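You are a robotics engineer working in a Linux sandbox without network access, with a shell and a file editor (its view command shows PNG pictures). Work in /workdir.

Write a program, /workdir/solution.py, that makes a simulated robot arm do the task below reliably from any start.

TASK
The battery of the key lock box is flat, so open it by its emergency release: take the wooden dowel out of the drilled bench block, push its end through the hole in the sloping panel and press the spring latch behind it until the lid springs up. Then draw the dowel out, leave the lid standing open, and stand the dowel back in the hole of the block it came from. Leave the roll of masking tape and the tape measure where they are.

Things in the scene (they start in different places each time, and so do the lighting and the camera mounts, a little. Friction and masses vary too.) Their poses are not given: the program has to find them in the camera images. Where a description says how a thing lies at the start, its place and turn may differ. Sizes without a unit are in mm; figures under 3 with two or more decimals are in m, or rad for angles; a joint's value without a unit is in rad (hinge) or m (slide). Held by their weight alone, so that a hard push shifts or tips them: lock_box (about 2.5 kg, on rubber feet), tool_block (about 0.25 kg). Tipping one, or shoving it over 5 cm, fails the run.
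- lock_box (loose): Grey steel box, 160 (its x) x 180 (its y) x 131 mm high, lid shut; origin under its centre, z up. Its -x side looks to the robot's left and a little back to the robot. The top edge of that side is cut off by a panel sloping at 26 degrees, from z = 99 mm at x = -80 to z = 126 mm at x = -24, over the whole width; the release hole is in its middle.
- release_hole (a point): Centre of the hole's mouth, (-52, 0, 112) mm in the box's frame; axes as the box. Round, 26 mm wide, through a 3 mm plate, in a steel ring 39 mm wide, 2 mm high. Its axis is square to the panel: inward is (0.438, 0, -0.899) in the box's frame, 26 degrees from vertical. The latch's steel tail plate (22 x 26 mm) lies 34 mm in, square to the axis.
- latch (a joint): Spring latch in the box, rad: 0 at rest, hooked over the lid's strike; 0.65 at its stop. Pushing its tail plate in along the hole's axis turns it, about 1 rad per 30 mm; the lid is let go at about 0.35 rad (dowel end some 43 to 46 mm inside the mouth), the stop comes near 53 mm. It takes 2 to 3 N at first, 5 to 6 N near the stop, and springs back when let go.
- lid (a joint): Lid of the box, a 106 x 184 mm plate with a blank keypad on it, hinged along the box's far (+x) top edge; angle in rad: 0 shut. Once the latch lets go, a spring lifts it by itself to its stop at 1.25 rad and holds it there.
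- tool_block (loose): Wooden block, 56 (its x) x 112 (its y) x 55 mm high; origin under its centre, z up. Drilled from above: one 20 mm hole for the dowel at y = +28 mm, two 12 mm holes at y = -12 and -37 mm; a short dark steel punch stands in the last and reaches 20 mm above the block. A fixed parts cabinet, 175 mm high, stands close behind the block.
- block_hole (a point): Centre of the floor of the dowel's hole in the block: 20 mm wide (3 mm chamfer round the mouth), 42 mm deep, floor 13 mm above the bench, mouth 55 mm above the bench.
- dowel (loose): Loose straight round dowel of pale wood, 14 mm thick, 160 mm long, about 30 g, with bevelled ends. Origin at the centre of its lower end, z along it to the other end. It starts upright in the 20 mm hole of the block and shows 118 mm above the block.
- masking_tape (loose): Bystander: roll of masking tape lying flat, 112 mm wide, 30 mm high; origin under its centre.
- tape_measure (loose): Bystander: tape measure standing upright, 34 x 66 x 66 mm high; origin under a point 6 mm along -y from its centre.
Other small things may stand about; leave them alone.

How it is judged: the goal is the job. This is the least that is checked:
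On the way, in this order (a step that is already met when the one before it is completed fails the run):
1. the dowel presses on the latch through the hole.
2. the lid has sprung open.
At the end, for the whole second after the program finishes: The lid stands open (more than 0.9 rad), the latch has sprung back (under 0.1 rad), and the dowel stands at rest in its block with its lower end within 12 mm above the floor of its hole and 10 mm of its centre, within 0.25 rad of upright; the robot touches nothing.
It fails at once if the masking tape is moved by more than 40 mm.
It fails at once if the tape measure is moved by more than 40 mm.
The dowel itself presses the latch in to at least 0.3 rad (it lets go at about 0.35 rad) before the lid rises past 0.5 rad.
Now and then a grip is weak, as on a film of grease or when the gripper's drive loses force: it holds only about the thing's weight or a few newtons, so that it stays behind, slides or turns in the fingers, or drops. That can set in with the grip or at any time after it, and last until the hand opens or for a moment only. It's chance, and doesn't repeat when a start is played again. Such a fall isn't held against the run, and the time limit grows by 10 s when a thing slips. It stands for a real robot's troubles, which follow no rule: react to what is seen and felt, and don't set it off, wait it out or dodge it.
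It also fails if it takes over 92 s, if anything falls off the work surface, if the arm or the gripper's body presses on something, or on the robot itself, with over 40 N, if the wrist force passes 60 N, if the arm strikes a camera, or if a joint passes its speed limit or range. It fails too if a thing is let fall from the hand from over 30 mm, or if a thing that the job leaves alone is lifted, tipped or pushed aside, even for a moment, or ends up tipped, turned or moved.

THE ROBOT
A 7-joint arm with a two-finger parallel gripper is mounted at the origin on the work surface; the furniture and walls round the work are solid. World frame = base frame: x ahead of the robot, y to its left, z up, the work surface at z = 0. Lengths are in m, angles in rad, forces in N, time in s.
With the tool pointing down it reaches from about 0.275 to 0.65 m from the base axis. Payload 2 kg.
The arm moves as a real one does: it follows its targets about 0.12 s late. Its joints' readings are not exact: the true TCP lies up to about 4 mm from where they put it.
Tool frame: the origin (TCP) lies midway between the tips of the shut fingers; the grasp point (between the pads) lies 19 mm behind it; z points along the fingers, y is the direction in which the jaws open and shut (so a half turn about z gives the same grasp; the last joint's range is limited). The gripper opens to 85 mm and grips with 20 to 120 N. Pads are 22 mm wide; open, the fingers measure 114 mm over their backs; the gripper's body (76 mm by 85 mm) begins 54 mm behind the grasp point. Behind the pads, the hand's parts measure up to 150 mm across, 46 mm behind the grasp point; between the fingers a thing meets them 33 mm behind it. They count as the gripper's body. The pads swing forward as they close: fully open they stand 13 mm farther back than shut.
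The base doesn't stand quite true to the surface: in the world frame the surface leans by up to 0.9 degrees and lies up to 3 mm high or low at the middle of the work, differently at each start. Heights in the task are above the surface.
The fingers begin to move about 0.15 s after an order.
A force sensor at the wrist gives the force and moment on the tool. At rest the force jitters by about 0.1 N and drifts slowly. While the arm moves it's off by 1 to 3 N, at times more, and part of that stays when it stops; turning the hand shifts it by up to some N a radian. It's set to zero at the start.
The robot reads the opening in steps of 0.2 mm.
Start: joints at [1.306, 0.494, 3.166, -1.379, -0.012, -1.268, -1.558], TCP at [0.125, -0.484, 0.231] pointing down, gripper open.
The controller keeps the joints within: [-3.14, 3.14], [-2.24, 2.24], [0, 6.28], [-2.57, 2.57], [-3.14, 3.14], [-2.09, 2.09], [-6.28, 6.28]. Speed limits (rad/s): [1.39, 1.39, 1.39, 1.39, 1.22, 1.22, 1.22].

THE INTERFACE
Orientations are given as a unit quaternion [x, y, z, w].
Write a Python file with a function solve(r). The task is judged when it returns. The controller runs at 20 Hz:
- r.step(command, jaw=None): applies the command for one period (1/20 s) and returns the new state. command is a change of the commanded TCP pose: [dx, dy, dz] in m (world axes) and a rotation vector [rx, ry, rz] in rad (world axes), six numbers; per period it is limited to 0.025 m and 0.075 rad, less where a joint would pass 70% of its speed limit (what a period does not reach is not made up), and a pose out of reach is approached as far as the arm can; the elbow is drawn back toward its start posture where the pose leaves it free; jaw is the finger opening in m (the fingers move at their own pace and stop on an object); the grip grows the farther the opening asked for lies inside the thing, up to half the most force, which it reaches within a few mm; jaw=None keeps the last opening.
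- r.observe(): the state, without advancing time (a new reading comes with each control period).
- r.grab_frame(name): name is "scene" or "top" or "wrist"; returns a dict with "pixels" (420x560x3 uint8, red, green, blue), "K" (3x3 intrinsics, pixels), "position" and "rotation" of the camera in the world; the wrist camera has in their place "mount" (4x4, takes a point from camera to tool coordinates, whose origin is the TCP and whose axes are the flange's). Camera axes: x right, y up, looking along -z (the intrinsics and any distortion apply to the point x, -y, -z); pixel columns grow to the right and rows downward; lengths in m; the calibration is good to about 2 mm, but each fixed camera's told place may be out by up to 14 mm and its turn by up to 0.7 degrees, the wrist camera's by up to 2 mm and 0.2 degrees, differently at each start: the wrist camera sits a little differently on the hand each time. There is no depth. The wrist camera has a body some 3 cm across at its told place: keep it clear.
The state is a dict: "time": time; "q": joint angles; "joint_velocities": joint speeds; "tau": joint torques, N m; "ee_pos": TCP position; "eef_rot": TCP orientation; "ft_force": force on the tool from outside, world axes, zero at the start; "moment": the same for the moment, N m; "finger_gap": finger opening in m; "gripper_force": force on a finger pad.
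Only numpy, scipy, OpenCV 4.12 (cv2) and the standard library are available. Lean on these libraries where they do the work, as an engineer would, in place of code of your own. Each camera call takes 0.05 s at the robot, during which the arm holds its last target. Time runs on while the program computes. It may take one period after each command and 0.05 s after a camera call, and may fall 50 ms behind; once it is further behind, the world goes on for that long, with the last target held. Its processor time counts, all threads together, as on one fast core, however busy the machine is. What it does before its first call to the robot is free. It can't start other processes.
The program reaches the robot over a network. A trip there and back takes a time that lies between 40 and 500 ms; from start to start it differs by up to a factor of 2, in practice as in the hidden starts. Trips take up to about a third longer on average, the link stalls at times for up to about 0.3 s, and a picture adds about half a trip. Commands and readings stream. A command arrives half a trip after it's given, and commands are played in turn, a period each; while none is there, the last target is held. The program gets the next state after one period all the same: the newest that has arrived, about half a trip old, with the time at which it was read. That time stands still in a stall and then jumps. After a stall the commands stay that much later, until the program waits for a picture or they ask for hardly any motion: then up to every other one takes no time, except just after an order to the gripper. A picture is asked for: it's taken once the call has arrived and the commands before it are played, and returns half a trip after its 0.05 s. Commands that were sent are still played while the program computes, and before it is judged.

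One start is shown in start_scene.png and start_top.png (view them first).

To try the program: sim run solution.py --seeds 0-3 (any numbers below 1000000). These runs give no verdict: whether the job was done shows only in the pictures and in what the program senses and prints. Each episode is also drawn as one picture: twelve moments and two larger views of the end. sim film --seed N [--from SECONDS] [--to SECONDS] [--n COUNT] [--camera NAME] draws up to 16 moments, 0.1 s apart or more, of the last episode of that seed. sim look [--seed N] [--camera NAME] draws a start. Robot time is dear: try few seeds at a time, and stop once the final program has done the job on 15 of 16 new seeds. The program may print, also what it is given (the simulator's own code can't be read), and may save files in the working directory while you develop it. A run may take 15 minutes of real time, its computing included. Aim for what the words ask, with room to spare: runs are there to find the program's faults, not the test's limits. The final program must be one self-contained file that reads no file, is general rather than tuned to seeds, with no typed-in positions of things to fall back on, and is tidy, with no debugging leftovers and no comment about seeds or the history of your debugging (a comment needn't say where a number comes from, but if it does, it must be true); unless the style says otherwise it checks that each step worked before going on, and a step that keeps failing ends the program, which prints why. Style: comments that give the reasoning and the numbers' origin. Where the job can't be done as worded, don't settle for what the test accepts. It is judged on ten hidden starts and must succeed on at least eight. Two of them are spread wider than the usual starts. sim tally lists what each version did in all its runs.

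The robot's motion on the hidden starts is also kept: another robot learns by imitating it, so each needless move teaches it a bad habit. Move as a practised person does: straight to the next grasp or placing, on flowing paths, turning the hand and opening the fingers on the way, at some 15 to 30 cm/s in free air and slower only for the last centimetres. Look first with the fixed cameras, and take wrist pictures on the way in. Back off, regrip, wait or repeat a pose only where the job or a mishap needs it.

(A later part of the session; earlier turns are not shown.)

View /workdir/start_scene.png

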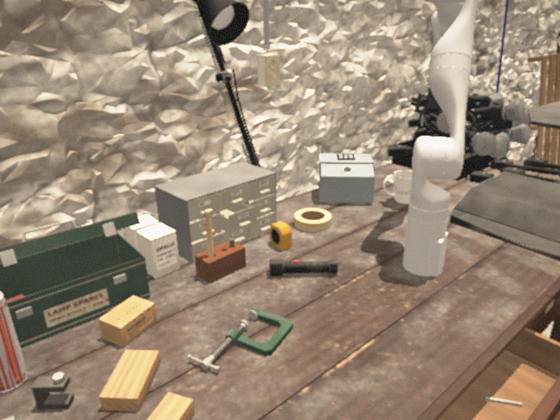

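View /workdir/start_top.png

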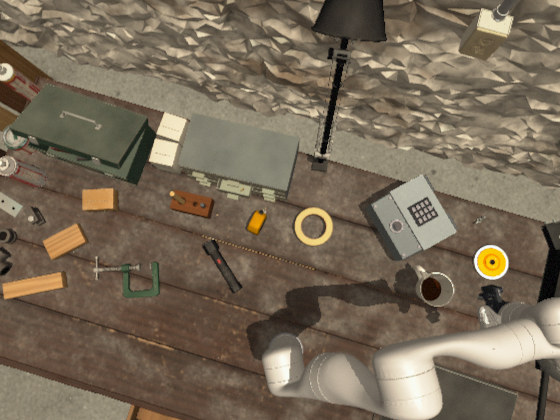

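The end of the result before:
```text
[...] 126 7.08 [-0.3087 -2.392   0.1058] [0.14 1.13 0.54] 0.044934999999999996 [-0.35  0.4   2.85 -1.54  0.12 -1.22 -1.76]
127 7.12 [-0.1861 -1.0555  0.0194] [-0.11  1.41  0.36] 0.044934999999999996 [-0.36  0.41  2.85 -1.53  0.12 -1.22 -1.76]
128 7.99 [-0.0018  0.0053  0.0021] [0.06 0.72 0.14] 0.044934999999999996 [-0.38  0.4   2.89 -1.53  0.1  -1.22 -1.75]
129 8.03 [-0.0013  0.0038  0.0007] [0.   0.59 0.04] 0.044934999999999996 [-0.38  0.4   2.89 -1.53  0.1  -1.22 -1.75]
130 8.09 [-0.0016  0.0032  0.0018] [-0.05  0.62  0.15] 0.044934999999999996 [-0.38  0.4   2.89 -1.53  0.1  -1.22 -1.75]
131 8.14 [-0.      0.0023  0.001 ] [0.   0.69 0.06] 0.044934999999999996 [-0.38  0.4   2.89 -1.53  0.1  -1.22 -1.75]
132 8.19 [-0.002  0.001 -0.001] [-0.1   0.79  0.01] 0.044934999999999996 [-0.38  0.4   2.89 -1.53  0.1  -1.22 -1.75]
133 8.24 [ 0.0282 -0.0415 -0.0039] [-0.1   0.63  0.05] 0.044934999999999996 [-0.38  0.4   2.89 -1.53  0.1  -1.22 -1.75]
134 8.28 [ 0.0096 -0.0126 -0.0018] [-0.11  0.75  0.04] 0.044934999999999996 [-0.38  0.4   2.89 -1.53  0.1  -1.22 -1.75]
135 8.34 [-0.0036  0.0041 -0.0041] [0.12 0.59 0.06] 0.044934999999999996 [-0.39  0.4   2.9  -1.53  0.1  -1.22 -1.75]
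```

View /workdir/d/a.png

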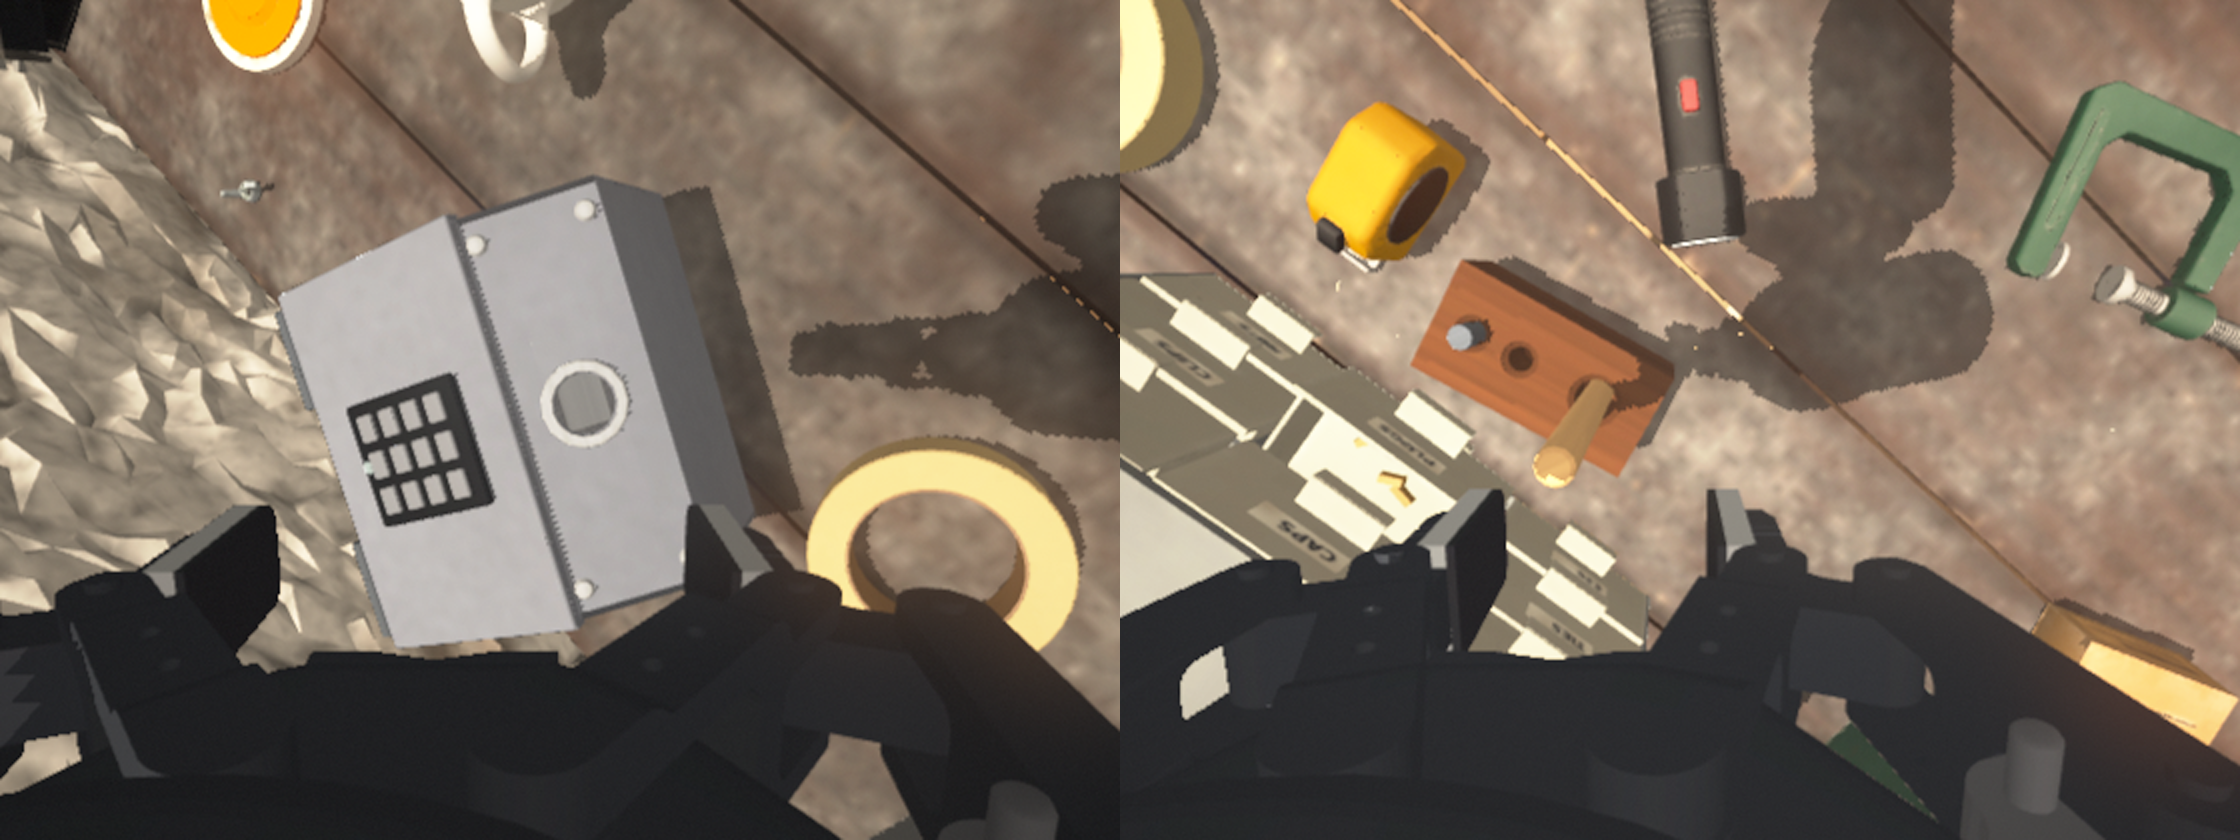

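```bash
cd /workdir; cat > vis.py <<'E'
import cv2
import numpy as np
from scipy.optimize import least_squares
from scipy.spatial.transform import Rotation as Rot

cv2.setNumThreads(1)
UP = np.array([0.0, 0.0, 1.0])
DOWEL_LEN, DOWEL_R = 0.160, 0.007
BLOCK_TOP = 0.055
BLOCK_FLOOR = np.array([0.0, 0.028, 0.013])
BLOCK_MOUTH = np.array([0.0, 0.028, BLOCK_TOP])
BOX_MOUTH = np.array([-0.052, 0.0, 0.1125])
BOX_INWARD = np.array([0.438, 0.0, -0.899])
def unit(v):
    return v / np.linalg.norm(v, axis=-1, keepdims=True)

class View:
    def __init__(self, frame, state):
        self.image = frame["pixels"].astype(np.float32)
        self.K = np.asarray(frame["K"])
        self.hand = None
        if "mount" in frame:
            mount = np.asarray(frame["mount"])
            tcp, turn = np.array(state["ee_pos"]), Rot.from_quat(state["eef_rot"]).as_matrix()
            self.hand = (tcp, turn, mount[:3, 3], state["finger_gap"])
            self.eye, axes = tcp + turn @ mount[:3, 3], turn @ mount[:3, :3]
        else:
            self.eye, axes = np.asarray(frame["position"]), Rot.from_quat(frame["rotation"]).as_matrix()
        self.axes = axes * [1, -1, -1]

    def project(self, points):
        h = (points - self.eye) @ self.axes @ self.K.T
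        return h[..., :2] / h[..., 2:]

    def on_level(self, pixel, z):
        ray = self.axes @ np.linalg.solve(self.K, [*pixel, 1.0])
        return self.eye + ray * (z - self.eye[2]) / ray[2]

    def sees(self, points):
        uv = self.project(points)
        seen = np.all((uv > 3) & (uv < np.array(self.image.shape[1::-1]) - 4), axis=-1)
        if self.hand is not None:
            tcp, turn, lens, gap = self.hand
            ray = (points - tcp) @ turn - lens
            x, y, _ = np.moveaxis(lens - ray * (lens[2] / ray[..., 2:]), -1, 0)
            y = np.abs(y)
            seen &= (x < -0.013) | ((x < 0.016) & (y < gap / 2 - 0.003)) | ((x < 0.0) & (y > gap / 2 + 0.03))
        return seen

    def sample(self, uv, image=None):
        image = self.image if image is None else image
        flat = uv.reshape(-1, uv.shape[-2], 2).astype(np.float32)
        values = cv2.remap(image, flat, None, cv2.INTER_LINEAR, borderMode=cv2.BORDER_REPLICATE)
        return values.reshape(uv.shape[:-1] + image.shape[2:])

def line(a, b, spacing=0.006):
    a, b = np.array(a, float), np.array(b, float)
    n = max(2, int(np.linalg.norm(b - a) / spacing))
    points = a + np.outer((np.arange(n) + 0.5) / n, b - a)
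    return np.stack([points, np.tile(unit(b - a), (n, 1))], axis=1)

def rectangle(x0, x1, half_y, z):
    corners = [(x0, -half_y, z), (x1, -half_y, z), (x1, half_y, z), (x0, half_y, z)]
    return np.concatenate([line(corners[i - 1], corners[i]) for i in range(4)])

def circle(centre, axis, radius, n):
    u = unit(np.cross(axis, [0.3, 0.9, 0.1]))
    v = np.cross(unit(np.asarray(axis)), u)
    t = np.linspace(0, 2 * np.pi, n, endpoint=False)[:, None]
    return np.stack([centre + radius * (np.cos(t) * u + np.sin(t) * v), np.cos(t) * v - np.sin(t) * u], axis=1)

def place(pose, points):
    return Rot.from_rotvec(pose[3] * UP).apply(points) + pose[:3]

def placed(pose, edges):
    c, s = np.cos(pose[3]), np.sin(pose[3])
    out = edges @ np.array([[c, s, 0], [-s, c, 0], [0, 0, 1]])
    out[:, 0] += pose[:3]
    return out

def normals(view, edges):
    uv = view.project(edges[:, 0])
    along = unit(view.project(edges[:, 0] + 1e-4 * edges[:, 1]) - uv)
    return uv, along[:, ::-1] * [1, -1]

def fit_edges(view, edges_of, start, prior, reaches=(5, 3, 2), hidden=None):
    params = np.array(start, float)
    for reach in reaches:
        edges = edges_of(params)
        use = view.sees(edges[:, 0])
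        if hidden is not None:
            use &= ~hidden(edges[:, 0])
        if use.sum() < 8:
            return params, 0.0
        uv, across = normals(view, edges[use])
        offsets = np.arange(-reach - 1, reach + 1.1, 0.5)
        profile = view.sample(uv[:, None] + offsets[:, None] * across[:, None])
        slope = np.linalg.norm(profile[:, 2:] - profile[:, :-2], axis=2)
        offsets = offsets[1:-1]
        peak = (slope[:, 1:-1] >= slope[:, :-2]) & (slope[:, 1:-1] >= slope[:, 2:])
        merit = peak * np.sqrt(slope[:, 1:-1]) * np.exp(-0.5 * (offsets[1:-1] / reach) ** 2)
        best, rows = merit.argmax(axis=1) + 1, np.arange(len(uv))
        a, b, c = (slope[rows, best + k] for k in (-1, 0, 1))
        found = (merit.max(axis=1) > 0) & (b > 6)
        shift = offsets[best] + 0.25 * (a - c) / np.minimum(a - 2 * b + c, -1e-3)
        target = uv + shift[:, None] * across
        weight = found * np.minimum(b / 25, 1)

        def misfit(p):
            return np.sum((view.project(edges_of(p)[use, 0]) - target) * across, axis=1)

        params = least_squares(lambda p: np.r_[weight * misfit(p), prior(p)], params,
                               loss="cauchy", f_scale=0.25 * reach, x_scale="jac", max_nfev=6).x
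    return params, float(np.mean(found & (np.abs(misfit(params)) < 1.0)))

def draw(view,edges,k=3,im=None,col=(0,255,0)):
    if im is None: im=cv2.resize(view.image.astype('u1')[...,::-1],None,fx=k,fy=k,interpolation=cv2.INTER_CUBIC)
    for (u,v),s in zip(view.project(edges[:,0]),view.sees(edges[:,0])):
        cv2.circle(im,(int((u+.5)*k),int((v+.5)*k)),1,col if s else (0,0,255),-1)
    return im
E
cat > t2.py <<'E'
from vis import *
import pickle
d=pickle.load(open('d/run0.pkl','rb'))
F=d['frames'];v=View(F[1]['f'],F[1]['after'])
ring=BOX_MOUTH-.002*BOX_INWARD
E=np.concatenate([circle(ring,BOX_INWARD,.0195,40),circle(ring,BOX_INWARD,.013,24),line((-.08,-.09,.099),(-.08,.09,.099)),line((-.08,-.09,.099),(-.024,-.09,.126)),line((-.08,.09,.099),(-.024,.09,.126)),rectangle(-.026,.08,.092,.131)])
c=v.on_level((292,201),.114);yaw=np.radians(-45)
p=np.r_[c-place(np.r_[0,0,0,yaw],ring),yaw]
p,q=fit_edges(v,lambda p:placed(p,E),p,lambda p:[],(8,5,3,2));print(p,q)
im=draw(v,placed(p,E))[200:1000,350:1250]
# rectified lid
X,Y=np.meshgrid(np.arange(-100,100,.25)*1e-3,np.arange(-100,100,.25)*1e-3)
P=place(p,np.stack([X,Y,X*0+.131],-1).reshape(-1,3)).reshape(800,800,3)
r=v.sample(v.project(P)).astype('u1')[...,::-1].copy()
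for i in range(0,800,40): cv2.line(r,(i,0),(i,15),(0,255,0));cv2.line(r,(0,i),(15,i),(0,255,0))
a=np.hstack([im,r])
v=View(F[2]['f'],F[2]['after'])
E=np.concatenate([rectangle(-.028,.028,.056,.055),circle([0,-.012,.055],UP,.006,12),circle([0,-.037,.075],UP,.005,12),circle([0,.028,.173],UP,.007,16)])
p=np.r_[v.on_level((212,184),.055)-[0,0,.055],0]
p,q=fit_edges(v,lambda p:placed(p,E),p,lambda p:[],(8,5,3,2));print(p,q)
b=draw(v,placed(p,E),6)[700:1500,600:2300]
cv2.imwrite('d/a.png',np.vstack([a,b]))
E
python3 t2.py
```

View /workdir/d/a.png

```text
[ 0.39246178 -0.28086369 -0.00139331 -0.76207222] 0.6606060606060606
[ 0.39610518  0.19351249 -0.00071587 -0.04714233] 0.9361702127659575
```

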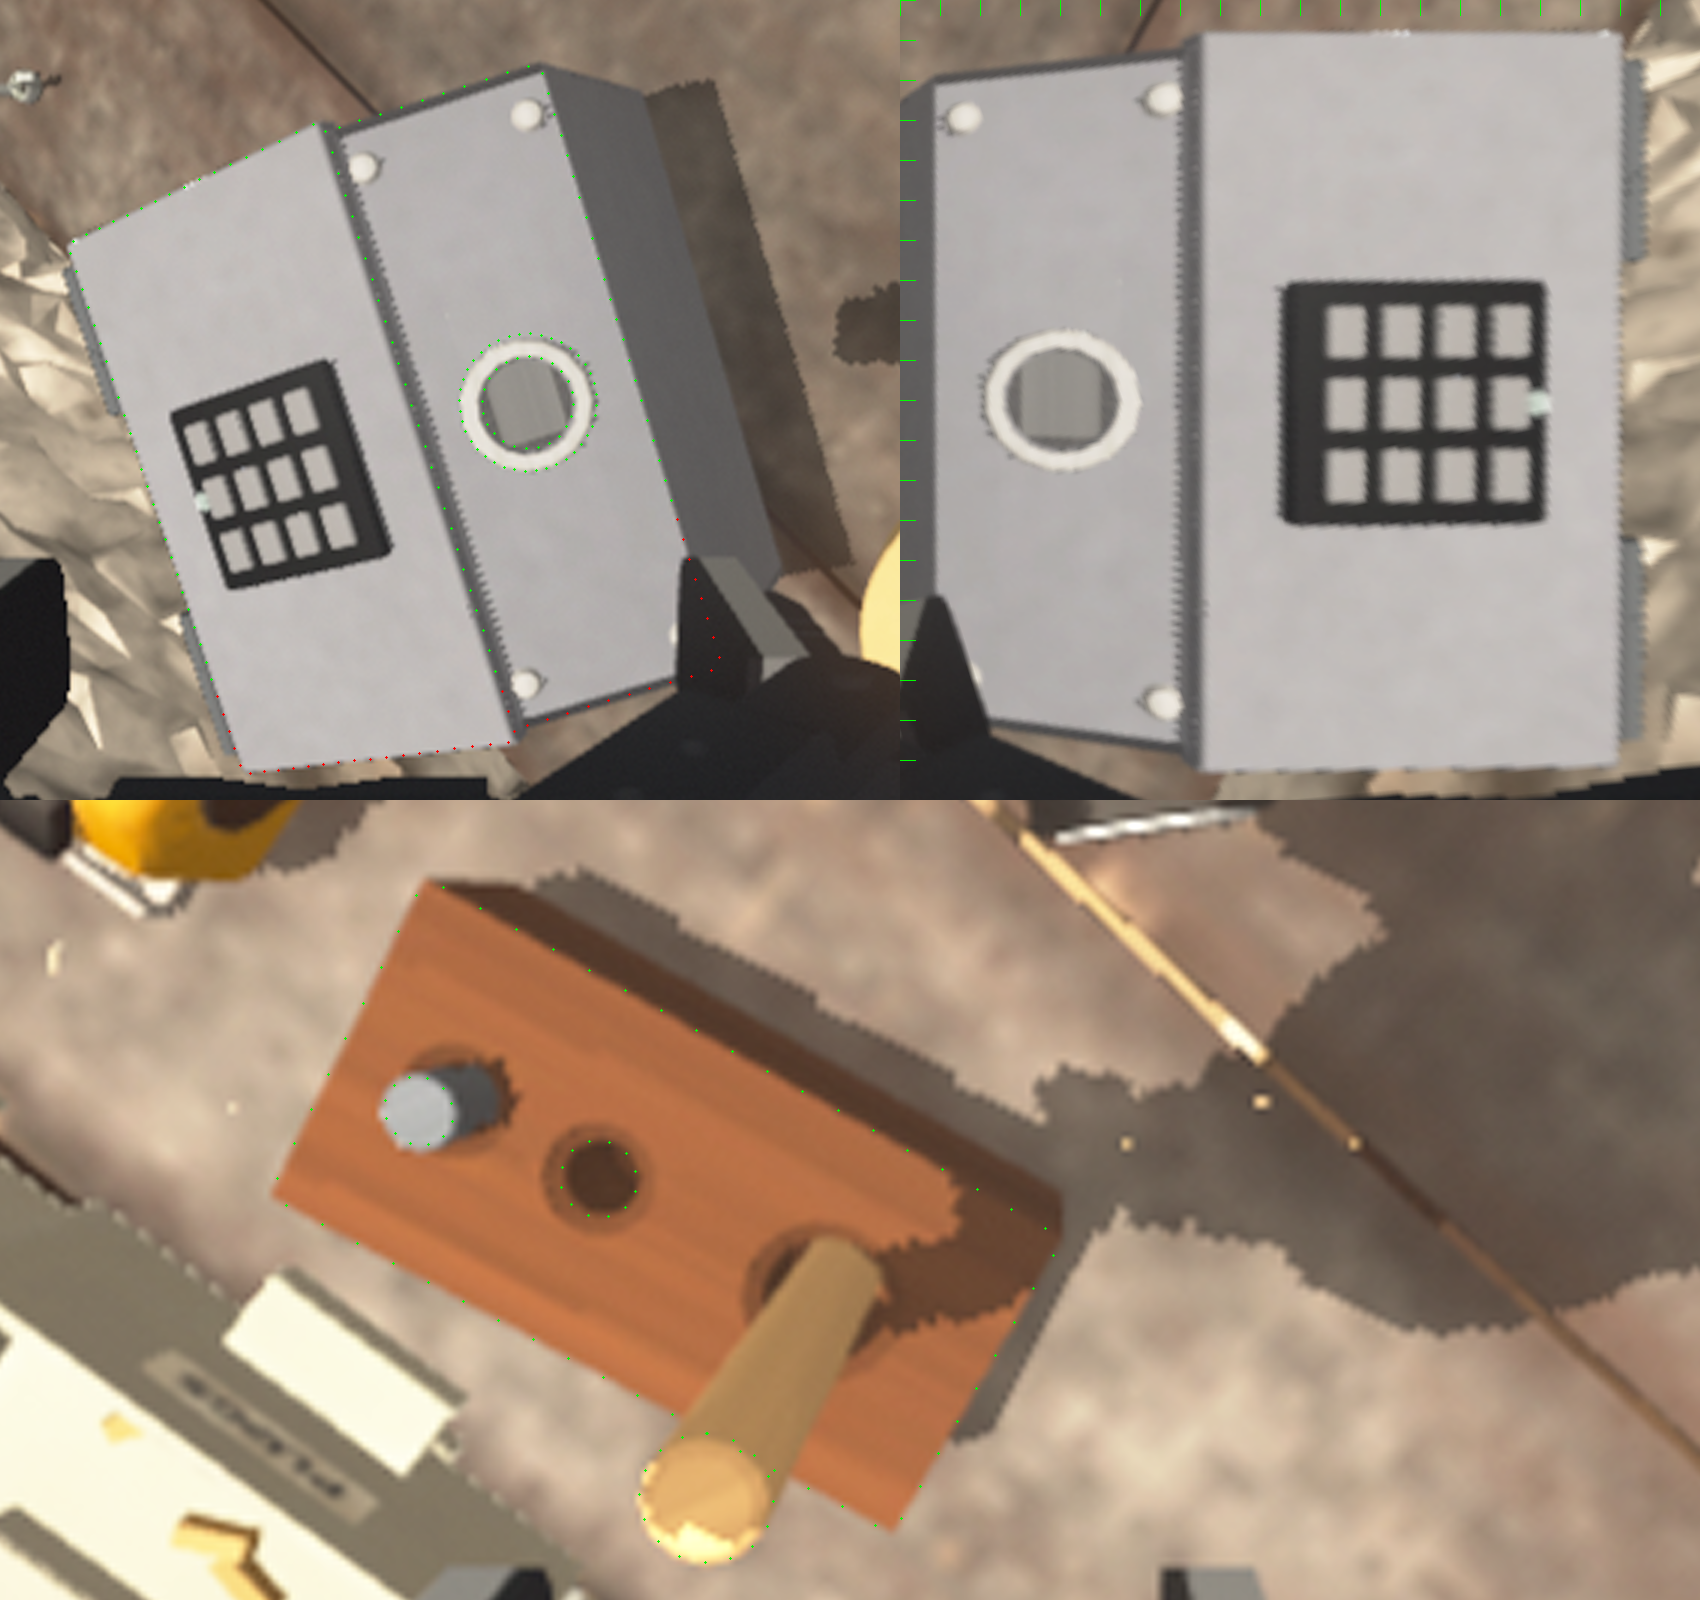

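```bash
cd /workdir; python3 - <<'E'
s=open('vis.py').read()
i=s.index('def draw')
open('draw.py','w').write('import cv2\n'+s[i:])
s=s[:i]+'''
RING = BOX_MOUTH - 0.002 * BOX_INWARD
PANEL_EDGES = np.concatenate([
    circle(RING, BOX_INWARD, 0.019, 40), circle(RING, BOX_INWARD, 0.013, 24),
    line((-0.08, -0.09, 0.099), (-0.08, 0.09, 0.099)),
    line((-0.08, -0.088, 0.099), (-0.028, -0.088, 0.124)), line((-0.08, 0.088, 0.099), (-0.028, 0.088, 0.124))])
LID_EDGES = np.concatenate([rectangle(-0.025, 0.080, 0.092, 0.131), rectangle(-0.002, 0.058, 0.029, 0.134)])
BOX_EDGES = np.concatenate([PANEL_EDGES, LID_EDGES])
KEYPAD = np.array([0.028, 0.0, 0.135])
BLOCK_EDGES = np.concatenate([rectangle(-0.028, 0.028, 0.056, BLOCK_TOP),
    circle([0, -0.012, 0.052], UP, 0.006, 12), circle([0, -0.037, 0.075], UP, 0.005, 12)])

def edge_field(view):
    gx, gy = (cv2.Sobel(view.image, cv2.CV_32F, *d, scale=1 / 8) for d in ((1, 0), (0, 1)))
    xx, xy, yy = (cv2.transform(g, np.ones((1, 3))) for g in (gx * gx, gx * gy, gy * gy))
    return cv2.GaussianBlur(np.dstack([xx - yy, 2 * xy]) / (xx + yy + 150)[..., None], (0, 0), 1.2)

def search(view, field, edges, pivot, at, yaws, reach, step=2):
    grid = np.arange(-reach, reach + 1, step)
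    shifts = np.stack(np.meshgrid(grid, grid), axis=-1).reshape(-1, 2)
    padded = cv2.copyMakeBorder(field, reach, reach, reach, reach, cv2.BORDER_CONSTANT)
    width, flat = padded.shape[1], padded.reshape(-1, 2)
    best = (-np.inf, None)
    for yaw in yaws:
        pose = np.r_[at - place(np.r_[0, 0, 0, yaw], pivot), yaw]
        model = placed(pose, edges)
        uv, n = normals(view, model[view.sees(model[:, 0])])
        index = (np.rint(uv).astype(int) + reach) @ [1, width]
        direction = np.c_[n[:, 0] ** 2 - n[:, 1] ** 2, 2 * n[:, 0] * n[:, 1]].astype(np.float32)
        scores = flat.take((shifts @ [1, width])[:, None] + index, axis=0).reshape(len(shifts), -1) @ direction.ravel()
        k = scores.argmax()
        if scores[k] / max(len(uv), 30) > best[0]:
            pose[:3] += view.on_level(view.project(at) + shifts[k], at[2]) - at
            best = (scores[k] / max(len(uv), 30), pose)
    return best

def peaks(view, score, z, count):
    score, out = score.copy(), []
    for _ in range(40):
        pixel = cv2.minMaxLoc(score)[3]
        cv2.circle(score, pixel, 20, -1e9, -1)
        point = view.on_level(pixel, z)
        if 0.2 < np.hypot(*point[:2]) < 0.75 and point[0] > 0:
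            out.append(point)
        if len(out) == count:
            break
    return out

def chroma(image):
    log = np.log(image + 8)
    return log[..., 0] - log[..., 1], log[..., 1] - log[..., 2]

def survey(view):
    field = edge_field(view)
    def best_of(edges, pivot, spots, yaws):
        score, pose = max((search(view, field, edges, pivot, at, yaws, 6) for at in spots), key=lambda f: f[0])
        pose, quality = fit_edges(view, lambda p: placed(p, edges), pose, lambda p: [p[2] / 0.0005], (3, 2))
        return pose, score, quality
    grey = view.image.mean(axis=2)
    grid = cv2.morphologyEx(grey, cv2.MORPH_BLACKHAT, np.ones((7, 7), np.uint8))
    box = best_of(BOX_EDGES, KEYPAD, peaks(view, cv2.GaussianBlur(grid, (0, 0), 7), KEYPAD[2], 4), np.radians(np.arange(-140, 21, 5)))
    red, yellow = chroma(view.image)
    redness = np.clip(red - np.median(red), 0, 0.5) * (yellow < 1.2)
    block = best_of(BLOCK_EDGES, BLOCK_TOP * UP, peaks(view, cv2.GaussianBlur(redness.astype(np.float32), (0, 0), 9), BLOCK_TOP, 2), np.radians(np.arange(-90, 90, 6)))
    return box, block
'''
open('vis.py','w').write(s)
E
cat > t3.py <<'E'
from vis import *
from draw import *
import pickle,time
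c=pickle.load(open('d/cap0.pkl','rb'));ims=[]
for i in list(range(2,10)):
    f=dict(c['top']);f['pixels']=cv2.imread('pics/look_%d.png'%i)[...,::-1]
    v=View(f,None);t=time.time();box,block=survey(v);print(time.time()-t,np.round(box[0],3),np.round(box[1:],2),np.round(block[0],3),np.round(block[1:],2))
    im=draw(v,np.concatenate([placed(box[0],BOX_EDGES),placed(block[0],BLOCK_EDGES)]),2);ims.append(im[300:560,220:1020])
cv2.imwrite('d/a.png',np.vstack([np.hstack(ims[i:i+2]) for i in range(0,8,2)]))
E
python3 t3.py
```

View /workdir/d/a.png

```text
0.13377785682678223 [ 0.411 -0.322 -0.013 -0.91 ] [0.53 0.91] [ 0.392  0.32  -0.    -0.165] [0.39 0.96]
0.12269830703735352 [ 0.401 -0.288 -0.    -1.092] [0.55 0.88] [ 0.376  0.379  0.    -0.137] [0.4  0.99]
0.16771221160888672 [ 0.418 -0.276 -0.034 -1.023] [0.51 0.94] [ 0.321  0.349 -0.    -0.216] [0.42 0.96]
0.11298751831054688 [ 0.412 -0.303 -0.021 -1.028] [0.54 0.95] [ 0.342  0.373 -0.    -0.099] [0.34 0.99]
0.1065981388092041 [ 0.424 -0.249 -0.    -1.054] [0.59 0.88] [0.399 0.432 0.    0.167] [0.38 0.99]
0.11555004119873047 [ 0.407 -0.258 -0.023 -0.813] [0.57 0.93] [ 0.377  0.239  0.    -0.012] [0.47 0.91]
0.09361505508422852 [ 0.415 -0.328 -0.02  -0.852] [0.59 0.95] [ 0.411  0.357 -0.     0.198] [0.39 0.96]
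0.1130373477935791 [ 0.432 -0.298 -0.036 -1.072] [0.5  0.93] [0.394 0.239 0.    0.205] [0.4 0.9]
```

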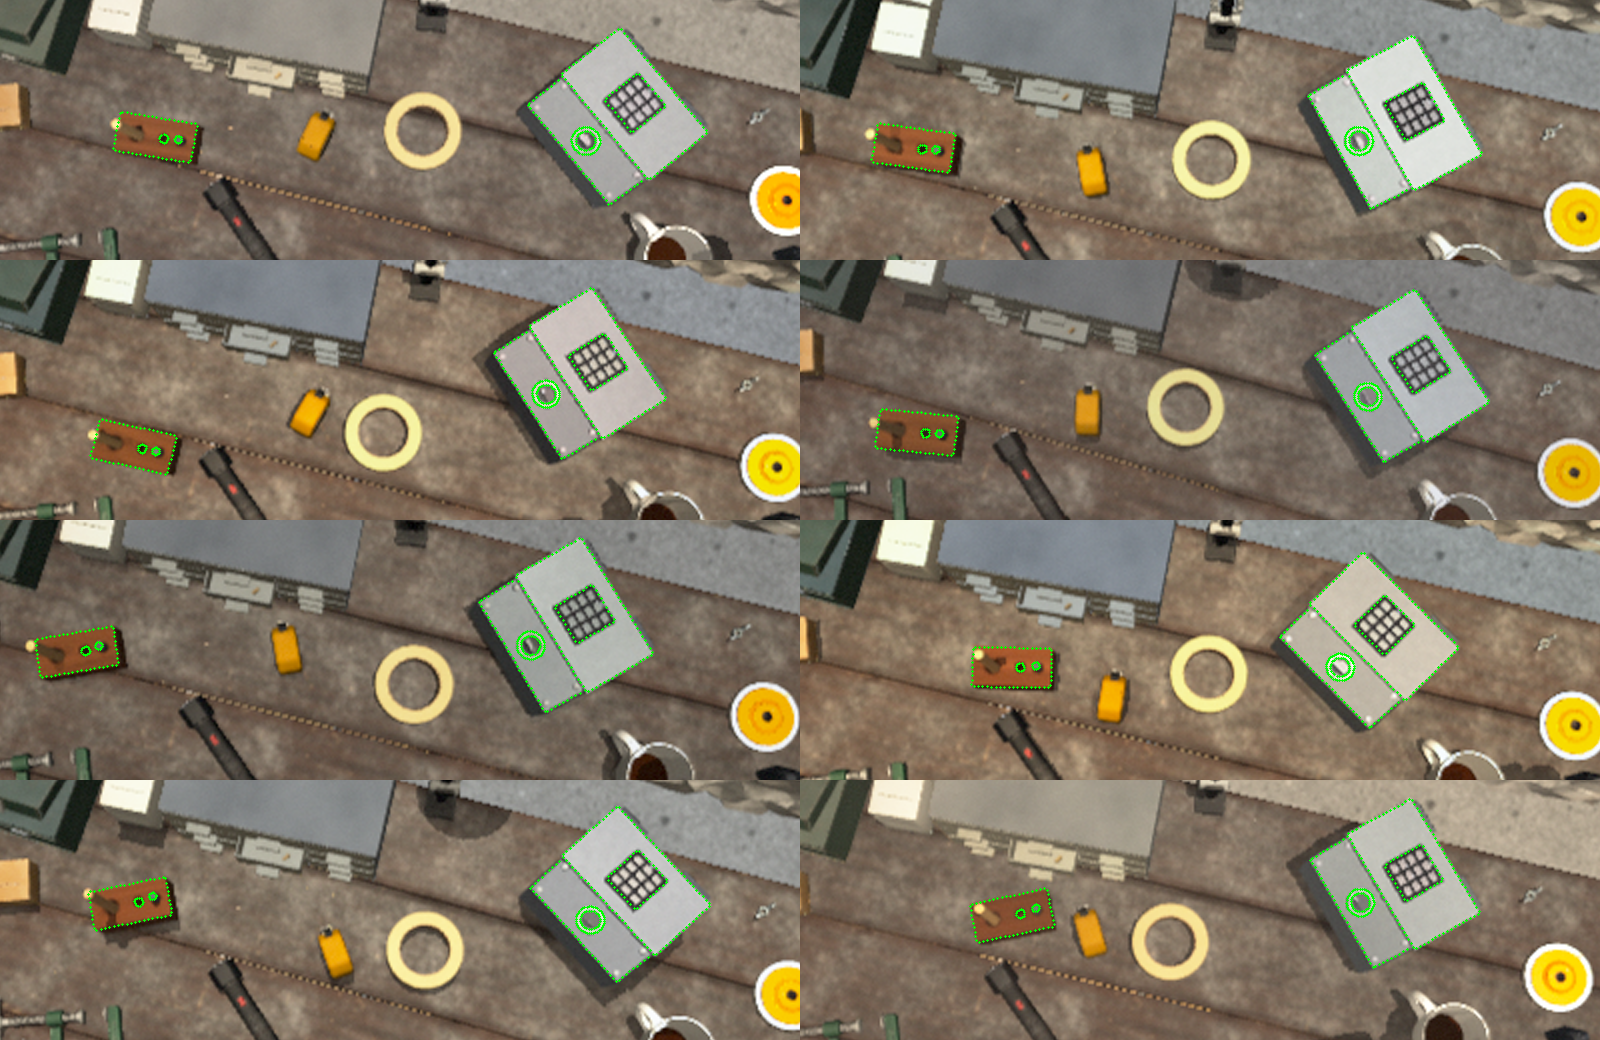

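```bash
cd /workdir; python3 - <<'E'
s=open('vis.py').read()
s=s.replace('''        params = least_squares(lambda p: np.r_[weight * misfit(p), prior(p)], params,
                               loss="cauchy", f_scale=0.25 * reach, x_scale="jac", max_nfev=6).x''','''        def residual(p):
            return np.r_[0.3 * reach * np.arctan(misfit(p) / (0.3 * reach)) * weight, prior(p)]

        params = least_squares(residual, params, x_scale="jac", max_nfev=6).x''')
open('vis.py','w').write(s)
E
cat > v1.py <<'E'
DT=0.05
class Arm:
    def __init__(self, r):
        self.r, self.state = r, r.observe()
        self.pos, self.rot = np.array(self.state["ee_pos"]), Rot.from_quat(self.state["eef_rot"])
    def step(self, pos, rot, jaw=None):
        self.state = self.r.step(np.r_[pos - self.pos, (rot * self.rot.inv()).as_rotvec()], jaw=jaw)
        self.pos, self.rot = pos, rot
    def hold(self, periods, jaw=None):
        for _ in range(periods): self.step(self.pos, self.rot, jaw)
    def follow(self, legs, jaw=None):
        times, poses, last = [0.0], [np.r_[self.pos, self.rot.as_quat()]], self.rot
        for pos, rot, speed in legs:
            q = rot.as_quat()
            times.append(times[-1] + max(np.linalg.norm(pos - poses[-1][:3]) / speed, (rot * last.inv()).magnitude() / 0.6, 1e-4))
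            poses.append(np.r_[pos, q * np.sign(q @ poses[-1][3:])]); last = rot
        window = np.hanning(11)[1:-1]
        t = np.arange(1 - len(window), times[-1] / DT + len(window)) * DT
        track = np.stack([np.convolve(np.interp(t, times, c), window / window.sum(), "valid") for c in np.transpose(poses)], 1)
        for pose in track[1:]:
            self.step(pose[:3], Rot.from_quat(pose[3:]), jaw)
    def look(self, name="wrist"):
        if name == "wrist": self.hold(3)
        f = self.r.grab_frame(name); self.state = self.r.observe()
        return View(f, self.state)
def curve(a, b, c, d, rot0, rot1, speed):
    t = np.linspace(0, 1, 25)[1:, None]
    pts = (1-t)**3*a + 3*(1-t)**2*t*b + 3*(1-t)*t**2*c + t**3*d
    w = (rot1 * rot0.inv()).as_rotvec()
    return [(p, Rot.from_rotvec(w * u*u*(3-2*u)) * rot0, speed) for p, u in zip(pts, t)]
def refine(view, edges, pose, reach, hidden=None):
    at = place(pose, edges[:,0].mean(0))
    sc, p = search(view, edge_field(view), edges, edges[:,0].mean(0), at, pose[3]+np.radians([-3,0,3]), reach)
    p, q = fit_edges(view, lambda p: placed(p, edges), p, lambda p: [p[2]/0.01], hidden=hidden)
    print('refine', p.round(4), (p-pose).round(4), sc, q)
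    return p
def solve(r):
    arm = Arm(r)
    (box,_,_),(block,_,_) = survey(arm.look('top')); arm.look('scene')
    Rd = Rot.from_euler('z', box[3]+np.pi/2)*Rot.from_euler('x', np.pi)
    hover = place(block, np.array([0,.028,.23]))
    a=arm.pos; bow=unit((a+hover)*[1,1,0])*.1+.03*UP
    arm.follow(curve(a, a+(hover-a)/3+bow, hover+(a-hover)/4+bow, hover, arm.rot, Rd, .28), jaw=.05)
    new = refine(arm.look(), BLOCK_EDGES, block, 40); box[:3]+=new[:3]-block[:3]; block=new
    g = place(block, np.array([0,.028,.135]))
    arm.follow([(g+.055*UP,Rd,.15),(g+.015*UP,Rd,.15),(g,Rd,.08)])
    for j in np.linspace(.013,.009,5): arm.hold(10,j)
    L=.122
    def boxframe():
        ax=Rot.from_euler('z',box[3]).apply(BOX_INWARD)
        return place(box,BOX_MOUTH),ax,Rot.from_rotvec(unit(np.cross(-UP,ax))*np.radians(26))*Rd
    m,ax,Rt=boxframe(); h=m-ax*(L+.03)
    a=g+.06*UP
    arm.follow([(a,Rd,.15)]+curve(a,a+.13*UP,h-ax*.08,h,Rd,Rt,.27))
    box=refine(arm.look(),BOX_EDGES,box,40); arm.look('scene')
    m,ax,Rt=boxframe()
    arm.follow([(m-ax*(L+.012),Rt,.06),(m-ax*(L-.028),Rt,.05),(m-ax*(L-.049),Rt,.02)])
    arm.look(); arm.look(); arm.look('top')
    a=m-ax*(L+.03); h=g+.062*UP
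    arm.follow([(a,Rt,.12)]+curve(a,a-ax*.08,h+.13*UP,h,Rt,Rd,.27))
    refine(arm.look(),BLOCK_EDGES,block,10); arm.look('scene'); arm.look('top')
    arm.follow([(g+.03*UP,Rd,.04),(g+.002*UP,Rd,.06)])
    arm.hold(8,.04)
    arm.follow([(g+.095*UP,Rd,.15)])
    arm.look()
E
cat vis.py v1.py rec.py > dev.py; sim run dev.py --seeds 2; python3 show.py 1
cat > plog.py <<'E'
import pickle,numpy as np,sys
from scipy.spatial.transform import Rotation as Rot
np.set_printoptions(precision=2,suppress=True,linewidth=200)
d=pickle.load(open('d/run%s.pkl'%sys.argv[1],'rb'));p=d['frames'][0]['before']['ee_pos'].copy()
a,b,k=map(int,sys.argv[2:5])
for i,(c,j,s) in enumerate(d['log']):
    p=p+c[:3];R=Rot.from_quat(s['eef_rot']).inv()
    if a<=i<b and i%k==0: print(i,round(s['time'],2),(s['ee_pos']*1e3).round(1),'err',R.apply(s['ee_pos']-p)*1e3,'F',R.apply(s['ft_force']),'M',R.apply(s['moment']),j and round(j,4),round(s['finger_gap']*1e3,1),round(s['gripper_force'],1))
E
```

View /workdir/d/a.png

```text
seed 2: ran (28.22 s, 0.09 s of it while the program computed)
  peaks (forces smoothed over 0.04 s; joint_speed as a share of its limit): {'wrist_N': 4.55, 'joint_speed': 0.59}
  printed:
    refine [ 0.3857  0.3225  0.0014 -0.2263] [-0.0102 -0.0055  0.0013 -0.0023] 0.43686402 0.9230769230769231
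    refine [ 0.3862 -0.3258 -0.0068 -1.1163] [ 0.0018  0.0022 -0.0081  0.004 ] 0.3777638 0.7835051546391752
    refine [ 0.3856  0.3229  0.0014 -0.2254] [-0.      0.0004  0.0001  0.0009] 0.50487036 0.9178082191780822
    saved run 1
seed 2 drawn, picture: /workdir/pics/film_4_2.png
1 run
0 top 0 0.0 0.32 [ 0.1251 -0.4841  0.2313] [ 0.1251 -0.4841  0.2313]
1 scene 0 0.42 0.88 [ 0.1251 -0.4841  0.2313] [ 0.1251 -0.4841  0.2313]
2 wrist 83 5.03 5.5 [0.4039 0.3325 0.2327] [0.4019 0.3554 0.2299]
3 wrist 222 12.47 12.93 [ 0.3318 -0.2106  0.2587] [ 0.3326 -0.2213  0.2503]
4 scene 222 12.93 13.42 [ 0.3326 -0.2213  0.2503] [ 0.3327 -0.2213  0.2503]
5 wrist 279 16.26 16.77 [ 0.3492 -0.2493  0.1728] [ 0.3493 -0.2496  0.1714]
6 wrist 282 16.92 17.38 [ 0.3493 -0.2496  0.1714] [ 0.3493 -0.2495  0.1714]
7 top 282 17.38 17.86 [ 0.3493 -0.2495  0.1714] [ 0.3493 -0.2496  0.1714]
8 wrist 353 21.4 22.02 [0.3893 0.3286 0.2327] [0.3918 0.3497 0.1981]
9 scene 353 22.02 22.48 [0.3918 0.3497 0.1981] [0.3919 0.3497 0.1982]
10 top 353 22.48 22.96 [0.3919 0.3497 0.1982] [0.3919 0.3497 0.1982]
11 wrist 419 26.26 26.77 [0.3921 0.35   0.2183] [0.392  0.3498 0.2314]
```

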